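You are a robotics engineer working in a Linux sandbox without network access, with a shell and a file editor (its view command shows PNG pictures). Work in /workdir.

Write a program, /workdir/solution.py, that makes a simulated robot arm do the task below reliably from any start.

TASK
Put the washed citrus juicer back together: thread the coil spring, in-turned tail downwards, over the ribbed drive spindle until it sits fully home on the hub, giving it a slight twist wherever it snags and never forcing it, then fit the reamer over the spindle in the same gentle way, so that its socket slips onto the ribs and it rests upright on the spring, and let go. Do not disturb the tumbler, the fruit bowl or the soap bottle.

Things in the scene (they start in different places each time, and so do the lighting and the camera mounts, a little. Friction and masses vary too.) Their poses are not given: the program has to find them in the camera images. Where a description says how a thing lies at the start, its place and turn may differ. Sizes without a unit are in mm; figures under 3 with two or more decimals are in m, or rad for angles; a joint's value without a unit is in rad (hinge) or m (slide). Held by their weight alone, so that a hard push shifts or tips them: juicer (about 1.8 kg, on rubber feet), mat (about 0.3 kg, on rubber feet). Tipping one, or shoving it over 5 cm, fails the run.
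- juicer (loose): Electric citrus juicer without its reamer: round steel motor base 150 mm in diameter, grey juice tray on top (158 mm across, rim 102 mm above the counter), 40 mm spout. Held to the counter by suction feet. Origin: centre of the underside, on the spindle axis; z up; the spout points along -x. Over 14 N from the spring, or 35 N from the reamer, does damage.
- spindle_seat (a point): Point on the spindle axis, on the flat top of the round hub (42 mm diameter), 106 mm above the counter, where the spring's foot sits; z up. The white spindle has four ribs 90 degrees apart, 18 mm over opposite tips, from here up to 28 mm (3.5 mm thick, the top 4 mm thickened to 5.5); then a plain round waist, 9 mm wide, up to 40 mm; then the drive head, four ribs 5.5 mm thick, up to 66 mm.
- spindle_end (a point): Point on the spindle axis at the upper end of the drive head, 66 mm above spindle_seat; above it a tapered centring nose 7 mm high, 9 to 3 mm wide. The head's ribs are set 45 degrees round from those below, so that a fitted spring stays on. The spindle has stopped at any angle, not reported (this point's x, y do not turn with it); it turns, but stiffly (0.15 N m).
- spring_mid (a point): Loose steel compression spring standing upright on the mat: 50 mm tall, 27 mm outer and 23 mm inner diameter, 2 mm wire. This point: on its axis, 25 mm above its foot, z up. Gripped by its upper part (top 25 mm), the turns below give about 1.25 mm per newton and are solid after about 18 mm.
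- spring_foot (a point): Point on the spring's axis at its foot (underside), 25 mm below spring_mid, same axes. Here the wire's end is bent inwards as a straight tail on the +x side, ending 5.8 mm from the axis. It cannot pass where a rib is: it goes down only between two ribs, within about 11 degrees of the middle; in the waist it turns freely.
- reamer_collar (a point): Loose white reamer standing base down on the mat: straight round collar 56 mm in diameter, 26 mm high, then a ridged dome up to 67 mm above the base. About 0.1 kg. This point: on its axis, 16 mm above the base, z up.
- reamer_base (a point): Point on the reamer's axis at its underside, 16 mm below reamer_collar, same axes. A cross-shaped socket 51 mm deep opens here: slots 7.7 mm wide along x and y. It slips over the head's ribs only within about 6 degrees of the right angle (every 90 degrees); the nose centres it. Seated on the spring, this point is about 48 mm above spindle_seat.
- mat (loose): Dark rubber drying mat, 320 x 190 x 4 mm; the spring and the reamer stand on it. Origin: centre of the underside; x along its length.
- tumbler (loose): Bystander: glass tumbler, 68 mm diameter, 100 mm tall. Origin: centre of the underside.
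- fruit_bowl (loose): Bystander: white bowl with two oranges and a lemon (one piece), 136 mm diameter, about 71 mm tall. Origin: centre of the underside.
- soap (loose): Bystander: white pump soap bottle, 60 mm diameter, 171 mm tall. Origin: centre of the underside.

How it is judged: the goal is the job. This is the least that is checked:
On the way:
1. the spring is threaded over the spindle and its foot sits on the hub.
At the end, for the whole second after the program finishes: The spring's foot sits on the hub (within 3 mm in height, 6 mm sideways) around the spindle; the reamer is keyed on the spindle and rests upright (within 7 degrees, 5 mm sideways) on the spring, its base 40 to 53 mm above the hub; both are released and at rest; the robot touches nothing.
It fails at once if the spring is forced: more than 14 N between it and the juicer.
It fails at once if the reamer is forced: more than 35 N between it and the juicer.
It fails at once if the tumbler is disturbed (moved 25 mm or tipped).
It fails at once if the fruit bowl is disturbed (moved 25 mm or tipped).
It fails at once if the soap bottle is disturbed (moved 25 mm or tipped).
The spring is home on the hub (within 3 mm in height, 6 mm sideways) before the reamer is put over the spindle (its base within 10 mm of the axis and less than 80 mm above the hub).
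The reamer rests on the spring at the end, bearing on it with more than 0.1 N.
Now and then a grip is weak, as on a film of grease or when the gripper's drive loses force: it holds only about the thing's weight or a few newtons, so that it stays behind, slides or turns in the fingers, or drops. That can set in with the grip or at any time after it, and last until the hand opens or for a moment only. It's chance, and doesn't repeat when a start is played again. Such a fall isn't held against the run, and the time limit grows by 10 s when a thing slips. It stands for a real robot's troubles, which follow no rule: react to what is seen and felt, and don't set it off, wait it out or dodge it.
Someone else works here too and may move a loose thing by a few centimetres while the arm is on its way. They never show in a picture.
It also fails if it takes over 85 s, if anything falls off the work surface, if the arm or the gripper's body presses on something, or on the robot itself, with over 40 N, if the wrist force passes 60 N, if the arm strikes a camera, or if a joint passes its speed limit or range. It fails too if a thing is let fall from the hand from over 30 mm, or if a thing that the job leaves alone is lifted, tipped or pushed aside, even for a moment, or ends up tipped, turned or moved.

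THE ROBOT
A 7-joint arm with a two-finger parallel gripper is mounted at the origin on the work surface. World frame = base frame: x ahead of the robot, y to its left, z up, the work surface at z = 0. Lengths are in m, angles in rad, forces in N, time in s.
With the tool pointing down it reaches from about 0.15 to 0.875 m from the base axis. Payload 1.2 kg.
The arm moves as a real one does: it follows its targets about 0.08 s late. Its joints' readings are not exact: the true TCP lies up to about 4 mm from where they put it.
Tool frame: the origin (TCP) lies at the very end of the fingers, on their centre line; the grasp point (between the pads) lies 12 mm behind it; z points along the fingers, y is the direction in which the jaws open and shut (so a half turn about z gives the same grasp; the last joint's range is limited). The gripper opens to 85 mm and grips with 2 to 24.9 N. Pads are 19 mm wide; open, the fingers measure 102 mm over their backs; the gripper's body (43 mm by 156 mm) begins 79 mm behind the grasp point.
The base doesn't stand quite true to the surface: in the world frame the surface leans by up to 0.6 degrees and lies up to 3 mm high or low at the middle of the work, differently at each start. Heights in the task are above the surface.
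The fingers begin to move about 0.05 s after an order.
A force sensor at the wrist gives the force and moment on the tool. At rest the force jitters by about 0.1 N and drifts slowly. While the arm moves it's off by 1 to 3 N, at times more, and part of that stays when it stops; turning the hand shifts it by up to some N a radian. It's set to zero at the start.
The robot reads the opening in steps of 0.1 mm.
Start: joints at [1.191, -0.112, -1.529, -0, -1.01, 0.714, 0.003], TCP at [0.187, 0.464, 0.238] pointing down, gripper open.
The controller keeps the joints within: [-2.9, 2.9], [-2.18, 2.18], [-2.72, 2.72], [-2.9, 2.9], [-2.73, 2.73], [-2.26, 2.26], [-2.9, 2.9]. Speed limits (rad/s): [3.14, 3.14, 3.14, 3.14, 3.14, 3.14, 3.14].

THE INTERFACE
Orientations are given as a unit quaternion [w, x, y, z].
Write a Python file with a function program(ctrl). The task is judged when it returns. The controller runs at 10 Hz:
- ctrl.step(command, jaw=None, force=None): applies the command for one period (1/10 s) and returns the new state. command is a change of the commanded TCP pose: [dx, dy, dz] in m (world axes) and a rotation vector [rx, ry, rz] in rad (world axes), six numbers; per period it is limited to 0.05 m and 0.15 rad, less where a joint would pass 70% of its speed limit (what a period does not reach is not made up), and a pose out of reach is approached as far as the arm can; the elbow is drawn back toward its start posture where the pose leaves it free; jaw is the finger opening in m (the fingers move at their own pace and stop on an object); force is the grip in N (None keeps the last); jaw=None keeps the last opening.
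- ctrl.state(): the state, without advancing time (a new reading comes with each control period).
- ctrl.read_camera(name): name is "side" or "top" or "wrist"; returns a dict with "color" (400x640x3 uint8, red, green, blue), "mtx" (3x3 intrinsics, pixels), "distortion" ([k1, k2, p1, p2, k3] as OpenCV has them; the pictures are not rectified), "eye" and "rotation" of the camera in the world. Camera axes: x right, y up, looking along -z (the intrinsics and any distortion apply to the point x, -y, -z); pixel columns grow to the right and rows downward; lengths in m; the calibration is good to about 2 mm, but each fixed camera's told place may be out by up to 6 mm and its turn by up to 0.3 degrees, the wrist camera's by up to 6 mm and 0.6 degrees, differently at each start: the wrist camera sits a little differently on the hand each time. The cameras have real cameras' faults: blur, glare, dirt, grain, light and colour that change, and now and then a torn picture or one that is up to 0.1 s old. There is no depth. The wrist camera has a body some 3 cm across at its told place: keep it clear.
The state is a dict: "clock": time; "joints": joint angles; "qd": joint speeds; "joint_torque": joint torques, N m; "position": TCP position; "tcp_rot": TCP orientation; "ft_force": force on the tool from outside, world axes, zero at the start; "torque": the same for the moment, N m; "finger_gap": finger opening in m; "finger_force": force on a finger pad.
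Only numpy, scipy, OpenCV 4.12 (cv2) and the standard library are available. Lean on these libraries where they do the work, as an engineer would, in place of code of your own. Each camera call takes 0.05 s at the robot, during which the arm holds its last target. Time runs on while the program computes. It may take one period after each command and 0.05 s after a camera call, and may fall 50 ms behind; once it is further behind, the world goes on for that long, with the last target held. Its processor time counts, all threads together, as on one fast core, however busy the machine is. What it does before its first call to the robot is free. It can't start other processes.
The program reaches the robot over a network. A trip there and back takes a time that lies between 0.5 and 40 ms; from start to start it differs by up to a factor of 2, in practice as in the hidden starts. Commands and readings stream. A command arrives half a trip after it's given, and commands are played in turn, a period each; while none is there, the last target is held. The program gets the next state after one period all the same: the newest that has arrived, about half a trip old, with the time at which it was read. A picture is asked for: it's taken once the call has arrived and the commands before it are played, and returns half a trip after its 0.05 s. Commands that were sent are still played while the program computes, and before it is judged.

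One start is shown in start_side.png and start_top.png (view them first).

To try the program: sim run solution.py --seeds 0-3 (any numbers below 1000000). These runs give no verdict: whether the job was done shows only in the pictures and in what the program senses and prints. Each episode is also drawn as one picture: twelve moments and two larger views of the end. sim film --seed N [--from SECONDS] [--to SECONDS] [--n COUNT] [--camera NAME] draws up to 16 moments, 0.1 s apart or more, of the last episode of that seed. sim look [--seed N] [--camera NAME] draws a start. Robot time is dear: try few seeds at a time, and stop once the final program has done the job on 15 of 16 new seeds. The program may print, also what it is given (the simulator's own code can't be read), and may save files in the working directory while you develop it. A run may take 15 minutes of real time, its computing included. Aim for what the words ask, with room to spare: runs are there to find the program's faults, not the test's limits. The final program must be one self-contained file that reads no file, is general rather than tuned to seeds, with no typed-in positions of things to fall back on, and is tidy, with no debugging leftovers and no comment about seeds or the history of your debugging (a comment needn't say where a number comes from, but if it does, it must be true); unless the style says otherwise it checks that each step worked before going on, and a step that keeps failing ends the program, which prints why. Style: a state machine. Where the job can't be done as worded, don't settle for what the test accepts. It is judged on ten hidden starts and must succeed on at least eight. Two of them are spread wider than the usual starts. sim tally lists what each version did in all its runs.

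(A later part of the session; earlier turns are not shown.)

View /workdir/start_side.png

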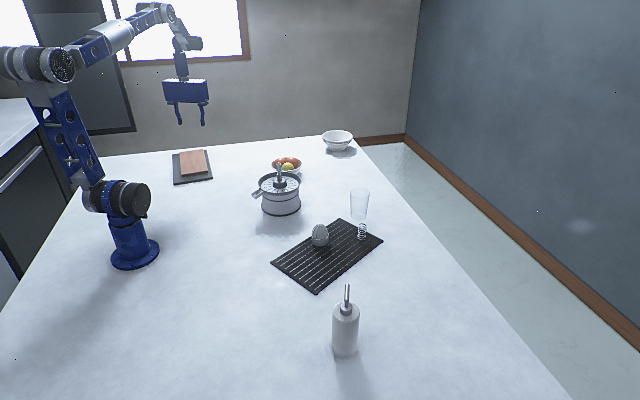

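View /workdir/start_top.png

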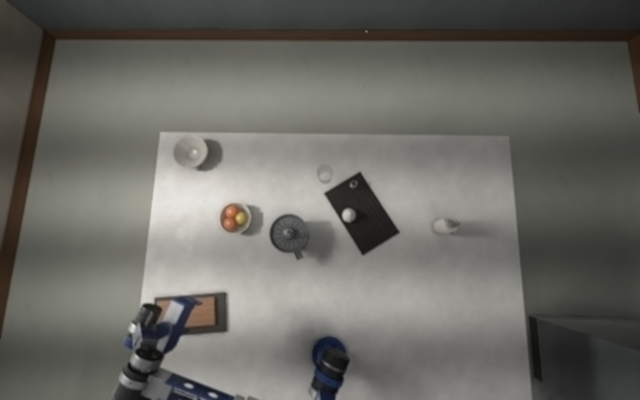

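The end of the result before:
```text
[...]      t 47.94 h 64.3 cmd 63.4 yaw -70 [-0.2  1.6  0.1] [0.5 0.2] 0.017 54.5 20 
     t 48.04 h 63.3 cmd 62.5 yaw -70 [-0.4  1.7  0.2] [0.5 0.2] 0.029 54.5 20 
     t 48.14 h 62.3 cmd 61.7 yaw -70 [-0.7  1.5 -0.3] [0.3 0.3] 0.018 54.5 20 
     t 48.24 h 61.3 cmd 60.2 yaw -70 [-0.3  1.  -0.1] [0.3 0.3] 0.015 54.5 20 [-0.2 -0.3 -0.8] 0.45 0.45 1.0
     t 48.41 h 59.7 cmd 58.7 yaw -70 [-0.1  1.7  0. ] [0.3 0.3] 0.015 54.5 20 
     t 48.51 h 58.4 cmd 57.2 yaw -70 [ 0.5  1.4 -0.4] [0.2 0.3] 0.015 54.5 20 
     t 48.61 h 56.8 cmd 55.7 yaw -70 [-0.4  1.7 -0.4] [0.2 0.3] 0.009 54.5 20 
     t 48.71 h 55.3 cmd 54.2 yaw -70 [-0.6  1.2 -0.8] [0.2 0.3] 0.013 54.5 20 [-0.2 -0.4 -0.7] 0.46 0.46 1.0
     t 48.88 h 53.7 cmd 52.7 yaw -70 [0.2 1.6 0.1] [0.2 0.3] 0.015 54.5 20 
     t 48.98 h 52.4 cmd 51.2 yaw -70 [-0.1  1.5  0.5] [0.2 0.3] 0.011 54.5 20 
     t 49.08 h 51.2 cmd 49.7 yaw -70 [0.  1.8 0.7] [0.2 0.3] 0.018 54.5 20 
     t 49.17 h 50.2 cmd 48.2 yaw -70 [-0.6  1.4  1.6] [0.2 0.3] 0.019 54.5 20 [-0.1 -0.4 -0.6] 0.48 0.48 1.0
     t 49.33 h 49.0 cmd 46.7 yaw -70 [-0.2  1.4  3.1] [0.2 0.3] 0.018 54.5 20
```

```bash
cd /workdir; cat > load.py <<'E'
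import pickle,re,ast,glob
np.set_printoptions(suppress=True,linewidth=200,precision=3)
def episodes(txt):
    for blk in re.split(r'(?m)^(?=seed \d+: )',open(txt).read()):
        m=re.search(r'REC (\S+)',blk)
        if not m: continue
        _,_,shots,log=pickle.load(open(m.group(1),'rb'))
        c=re.findall(r'CAL (.*)',blk)[-1]; mount,level,shift=map(np.array,ast.literal_eval(re.sub(r'\] \[','],[',c)))
        out=[]
        for tag,c,s in shots:
            v=View(c)
            if 'wrist' in tag:
                v=v.changed(mount,level,shift); R=level@matrix(s['tcp_rot']); p=level@s['position']+shift
                out.append((tag,v,v.changed(rot=R.T,shift=-R.T@p),s,p))
            else: out.append((tag,v,None,s,None))
        yield blk,out,log
E
cat > t4.py <<'E'
exec(open('solution.py').read()); exec(open('load.py').read())
import matplotlib; matplotlib.use('Agg'); import matplotlib.pyplot as plt
E
python3 -c "import matplotlib" ; cat > t4.py <<'E'
exec(open('solution.py').read()); exec(open('load.py').read())
rows=[];ims=[]
for blk,out,log in episodes('out_a.txt'):
    for part,lo,hi in ((SPRING,.024,.028),(REAMER,.053,.057)):
        sel=[o for o in out if o[2] is not None and lo<o[3]['finger_gap']<hi]
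        tip=np.array([0,0,part.grip_height]); sl=span(.016,.0005)
        S=np.array([likeness(o[2],part,tip,hand(0),np.outer(sl,UP),False) for o in sel])
        rows.append(cv2.resize(np.clip(S*400+30,0,255).astype(np.uint8),(390,260),interpolation=cv2.INTER_NEAREST))
        for o in (sel[0],sel[1],sel[len(sel)//2],sel[-3]):
            im=cv2.resize(o[1].color[...,::-1],None,fx=3,fy=3,interpolation=cv2.INTER_CUBIC)
            e=outline(o[2],tip+part.body@hand(0).T)[0]
            if part.ring is not None: e=np.vstack([e,tip+part.ring@hand(0).T])
            for p in o[2].project(e): cv2.circle(im,tuple(((p+.5)*3).astype(int).tolist()),1,(0,0,255))
            c=o[2].project(e).mean(0)*3; w=330 if part is SPRING else 520
            ims.append(cv2.resize(cv2.getRectSubPix(im,(w,w),(float(c[0]),float(c[1]))),(330,330)))
R=[np.hstack([cv2.cvtColor(cv2.resize(rows[i],(390,330),interpolation=0),cv2.COLOR_GRAY2BGR)]+ims[4*i:4*i+4]) for i in range(6)]
cv2.imwrite('m.png',np.vstack(R))
E
python3 t4.py
```

View /workdir/m.png

```text
Traceback (most recent call last):
  File "<string>", line 1, in <module>
    import matplotlib
ModuleNotFoundError: No module named 'matplotlib'
```

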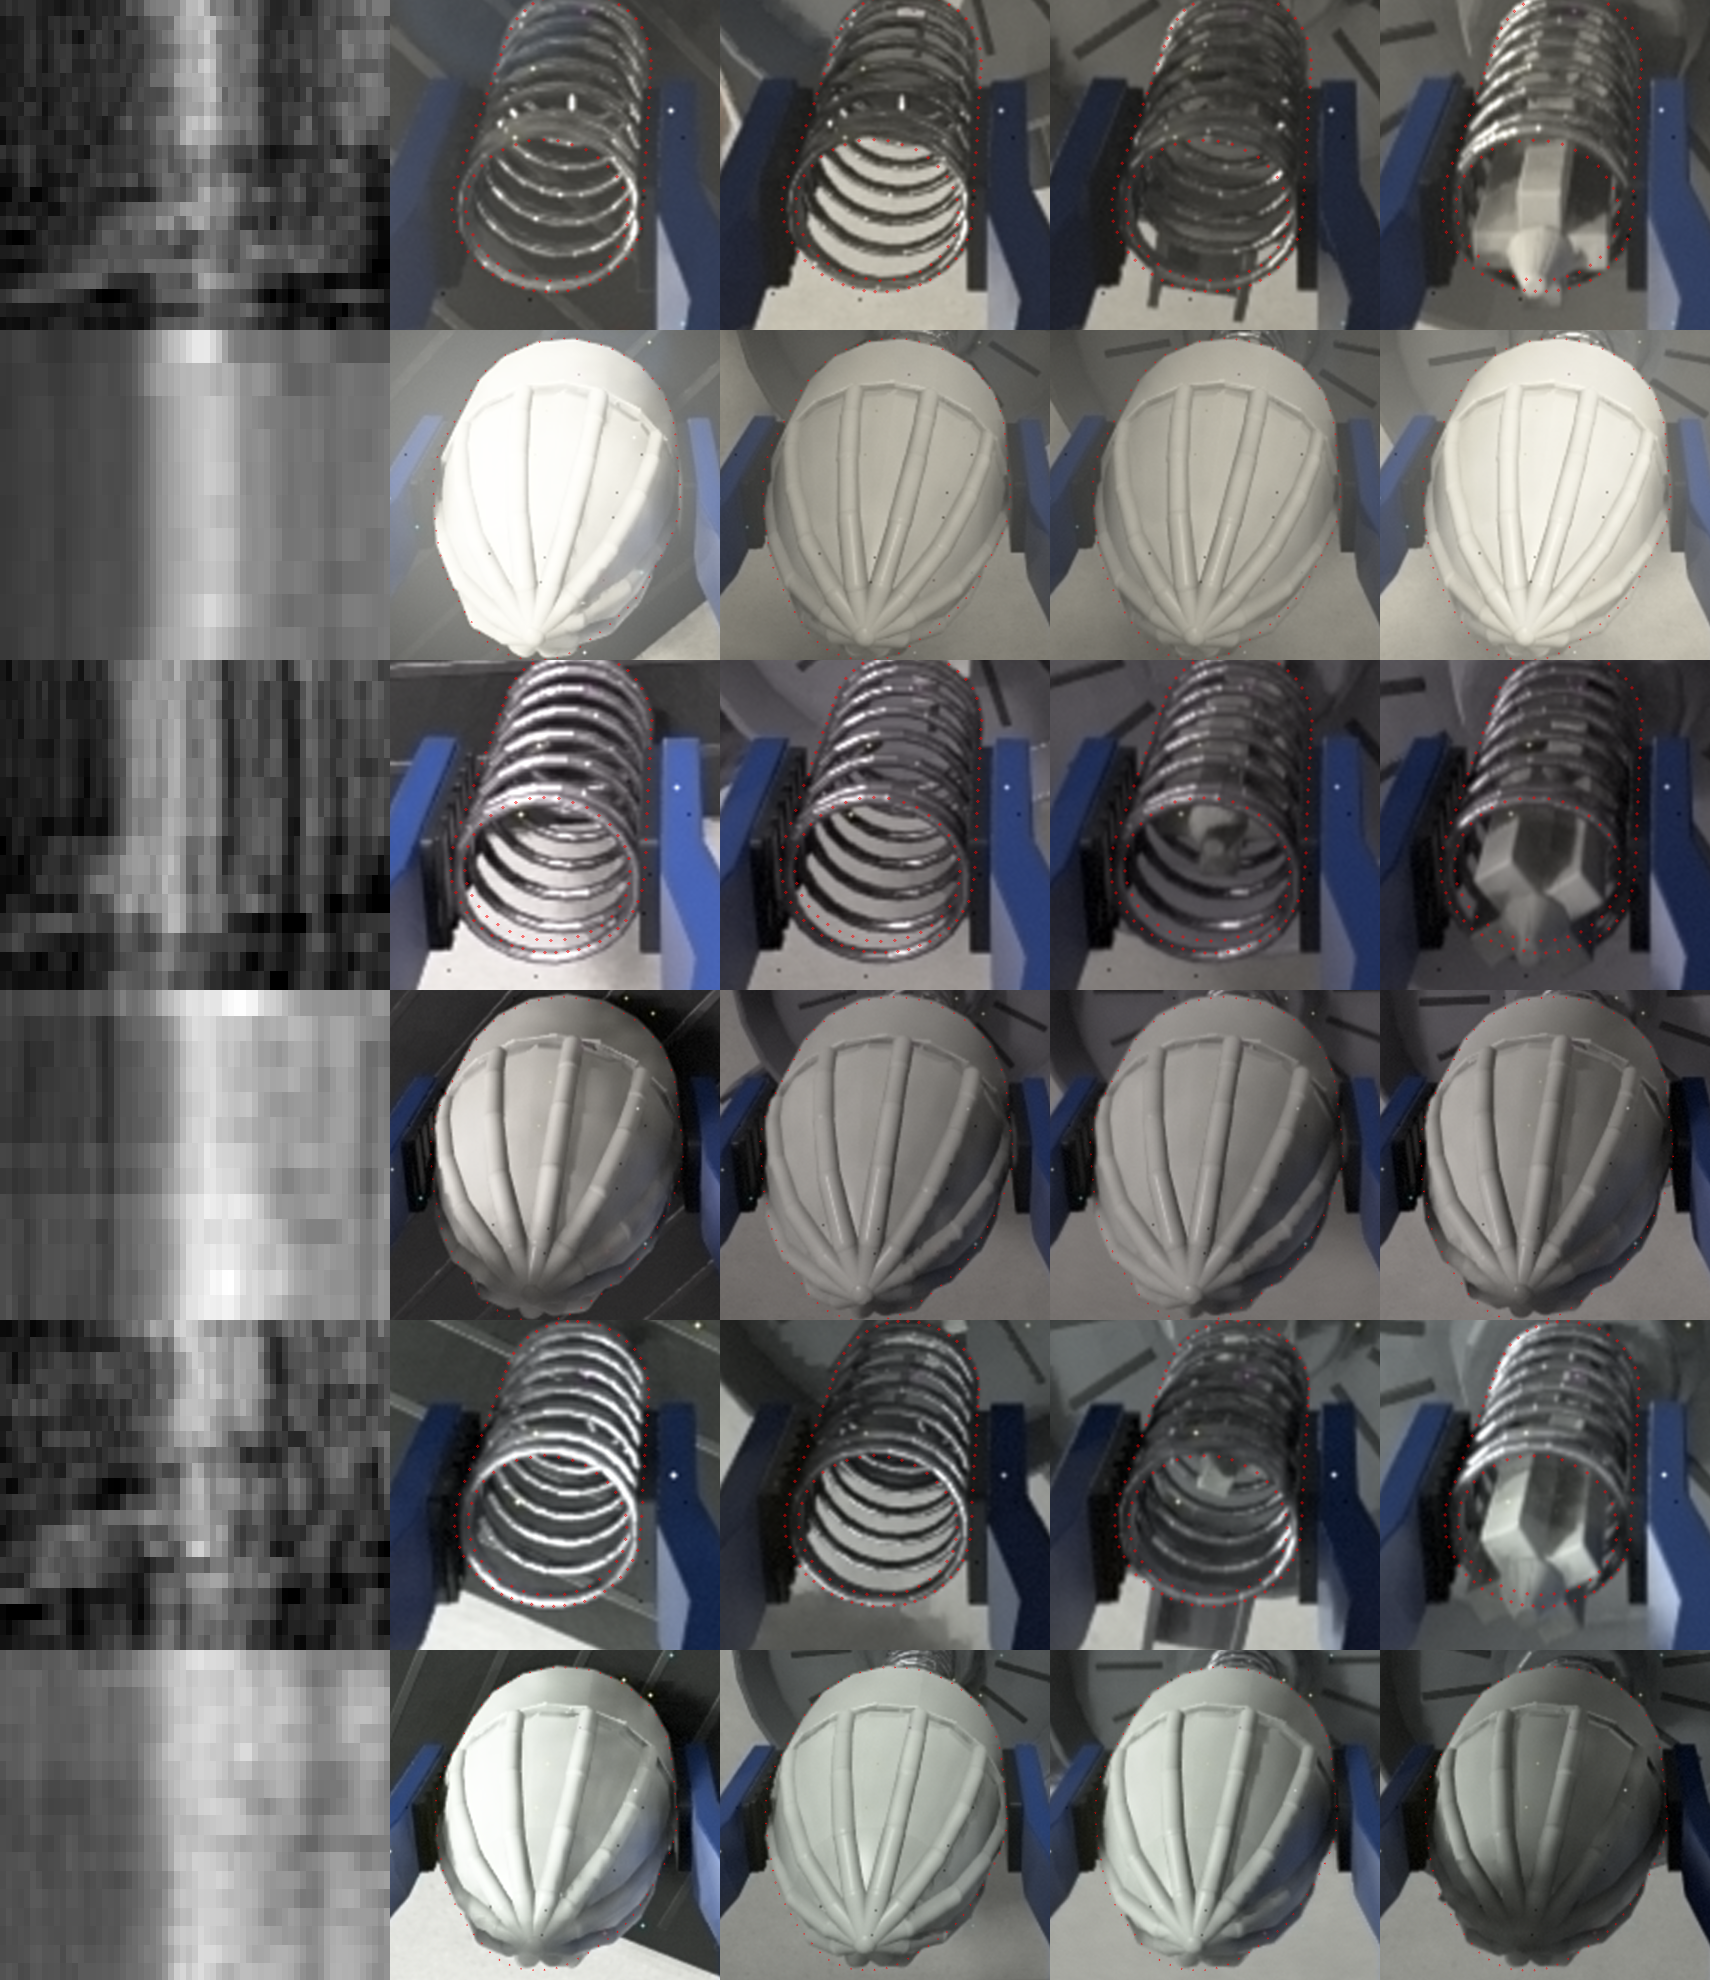

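```bash
cd /workdir; cat > marks.py <<'E'
def hoop(radius, z, weight=1.0, front=False, n=48):
    """Marks along a circle: rows of point, direction of the edge, weight, and whether only the near side shows."""
    return np.c_[circle(radius, z, n), np.cross(UP, circle(1.0, 0.0, n)), np.full((n, 2), [weight, front])]

def star(radius, z, slope, weight, n=36):
    return np.c_[circle(radius, z, n), circle(1.0, -slope, n), np.full((n, 2), [weight, False])]

SPRING.marks=np.vstack([hoop(.0133,.049),hoop(.0115,.049),hoop(.0133,.056,-.4),hoop(.0115,.056,-.4),hoop(.0133,.001,1,True),hoop(.0133,-.005,-.5,True)])
REAMER.marks=np.vstack([hoop(.0277,0,1.5,True),hoop(.0275,.026,1.5,True),star(.004,.0655,.5,.4),star(.007,.064,.7,.4)])

def likeness(view, marks, base, rot, shifts):
    points = base + marks[:, :3] @ rot.T
    outward = (marks[:, :3] * [1, 1, 0]) @ rot.T
    sight = view.eye - points
    sight -= np.outer(sight @ rot[:, 2], rot[:, 2])
    facing = (outward * sight).sum(axis=1) > 0.2 * np.linalg.norm(outward, axis=1) * np.linalg.norm(sight, axis=1)
    shown = facing | (marks[:, 7] == 0)
    points, marks = points[shown], marks[shown]
    along = view.project(points + 0.001 * marks[:, 3:6] @ rot.T) - view.project(points)
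    along *= 1.3 / np.linalg.norm(along, axis=1, keepdims=True)
    uv, log = view.project(points + shifts[:, None]), view.log(0.7)
    across, lengthwise = (np.tanh(np.abs(read(log, uv + d) - read(log, uv - d)) / 0.15) for d in (along[:, ::-1] * [1, -1], along))
    return (across - lengthwise) @ marks[:, 6] / marks[:, 6].clip(0).sum()
E
cat > t4.py <<'E'
exec(open('solution.py').read()); exec(open('load.py').read()); exec(open('marks.py').read())
rows=[]
pivot=np.array([0,0,-.01])
for blk,out,log in episodes('out_a.txt'):
    for part,lo,hi in ((SPRING,.024,.028),(REAMER,.053,.057)):
        sel=[o for o in out if o[2] is not None and lo<o[3]['finger_gap']<hi]
        tip=np.array([0,0,part.grip_height]); sl=span(.016,.0005)
        f=lambda S:cv2.resize(np.clip(S*400+30,0,255).astype(np.uint8),(330,260),interpolation=0)
        S=np.array([likeness(o[2],part.marks,tip,hand(0),np.outer(sl,UP)) for o in sel]); row=[f(S)]
        print(part.name,(sl[S.argmax(1)]*1000),S.max(1).round(2))
        for o in sel[:3]:
            L=np.radians(span(24,2))
            S=np.array([likeness(o[2],part.marks,pivot+turn('y',a)@(tip-pivot),turn('y',a)@hand(0),np.outer(sl,UP)) for a in L]); row.append(f(S))
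            i,j=np.unravel_index(S.argmax(),S.shape); print('   ',np.degrees(L[i]).round(),sl[j]*1000,S.max().round(2),S[11:14,28:37].max().round(2))
        o=[o for o in out if o[2] is not None and o[3]['clock']>sel[-1][3]['clock']][0]
        seat=at_height(sel[-1][4],SEAT_HEIGHT); hs=np.arange(-.01,.08,.0005)
        S=likeness(o[1],part.marks,seat,np.eye(3),np.outer(hs,UP)); print('inspect',hs[S.argmax()],S.max(),S[::6].round(2))
        rows.append(np.hstack(row))
cv2.imwrite('m.png',np.vstack(rows))
E
python3 t4.py
```

View /workdir/m.png

```text
spring [ 0.5  1.   1.   1.   1.   1.   1.5  1.   0.5  0.5  0.5  0.5  1.   1.   0.5  0.5  2.   4.5  0.5  1.   2.5  4.  -1. ] [0.43 0.41 0.38 0.38 0.43 0.4  0.37 0.36 0.4  0.33 0.35 0.29 0.29 0.34 0.32 0.31 0.22 0.22 0.25 0.29 0.21 0.21 0.22]
    -2.0 0.5 0.48 0.48
    2.0 0.5 0.43 0.43
    0.0 1.0 0.38 0.38
inspect 0.04600000000000005 0.14315339618969872 [ 0.02  0.02  0.05  0.12  0.08  0.11  0.07  0.04  0.   -0.01  0.06  0.07  0.05  0.03  0.06  0.08 -0.02 -0.02  0.08  0.12  0.   -0.01  0.02  0.   -0.05 -0.05 -0.03 -0.01 -0.02  0.02]
reamer [ 2.5  0.   0.   0.   0.   0.   0.   0.   0.  -0.5] [0.32 0.41 0.42 0.43 0.41 0.43 0.41 0.4  0.42 0.38]
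    22.0 15.5 0.36 0.34
    0.0 0.0 0.41 0.41
    0.0 0.0 0.42 0.42
inspect 0.05150000000000005 0.41191464944208545 [0.12 0.12 0.13 0.12 0.05 0.04 0.1  0.1  0.12 0.17 0.3  0.31 0.31 0.27 0.16 0.15 0.15 0.18 0.24 0.33 0.38 0.38 0.33 0.2  0.11 0.09 0.09 0.04 0.03 0.06]
spring [ 0.  -1.5 -1.5 -1.5 -1.5 -1.5 -1.5 -1.5 -1.5 -2.5 -5.  -2.5 -1.5 -1.5  1.  -2.5 -2.5] [0.36 0.32 0.3  0.33 0.33 0.33 0.34 0.34 0.35 0.35 0.32 0.34 0.34 0.36 0.2  0.23 0.26]
    -2.0 -3.0 0.39 0.36
    -2.0 -3.5 0.37 0.33
    -2.0 -3.5 0.33 0.3
inspect 0.0005000000000000091 0.19410685797100477 [ 0.04  0.04  0.1   0.16  0.15  0.04  0.1   0.04  0.03 -0.02 -0.02  0.03  0.04  0.07  0.06  0.09  0.03 -0.01  0.06  0.12  0.07  0.   -0.06 -0.09 -0.03 -0.05 -0.07 -0.01 -0.03 -0.03]
reamer [4.5 1.5 1.5 1.5 1.5 1.5 1.5 1.5 2.5 1.  2.5 2.5 2. ] [0.39 0.46 0.45 0.45 0.45 0.46 0.41 0.4  0.42 0.4  0.41 0.44 0.43]
    2.0 3.0 0.42 0.39
    0.0 1.5 0.46 0.46
    0.0 1.5 0.45 0.45
inspect 0.044500000000000046 0.3792358302938129 [ 0.13  0.12  0.13  0.14  0.13  0.1   0.11  0.11  0.16  0.22  0.21  0.25  0.2   0.15  0.13  0.15  0.18  0.28  0.38  0.34  0.29  0.21  0.17  0.09  0.03  0.01  0.04  0.03 -0.01 -0.09]
spring [ 0.   1.   0.5  1.   0.5  0.   0.  -0.5  0.   0.5  0.5  0.   0.   1.5  0.   2.   1.   1.   1.   0.5  0.5] [0.47 0.39 0.44 0.46 0.47 0.43 0.43 0.38 0.36 0.31 0.33 0.34 0.35 0.32 0.38 0.24 0.35 0.28 0.26 0.25 0.28]
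    0.0 0.0 0.47 0.47
    -2.0 1.5 0.43 0.43
    -2.0 1.0 0.47 0.47
inspect -0.0004999999999999918 0.19080459344970144 [ 0.05  0.12  0.17  0.19  0.07  0.15  0.07  0.12  0.08  0.   -0.03 -0.04 -0.03  0.    0.05  0.05  0.03  0.   -0.01  0.05  0.05  0.08  0.01 -0.02  0.   -0.03 -0.06 -0.05 -0.02 -0.03]
reamer [ 0.5  0.5  0.5  0.5  0.5  0.5  0.5 -0.5  0.5  0.5  0.   1.   2.   1.5  1.5  1.5  1.   1.5] [0.39 0.41 0.42 0.4  0.42 0.4  0.4  0.4  0.41 0.37 0.41 0.34 0.32 0.32 0.33 0.35 0.33 0.33]
    2.0 0.0 0.4 0.4
    0.0 0.5 0.41 0.41
    -2.0 2.5 0.42 0.42
inspect 0.05000000000000005 0.3737317944493648 [0.17 0.16 0.14 0.1  0.09 0.1  0.11 0.12 0.13 0.13 0.15 0.18 0.23 0.2  0.16 0.17 0.22 0.2  0.24 0.32 0.37 0.26 0.23 0.13 0.07 0.03 0.02 0.04 0.11 0.09]
```

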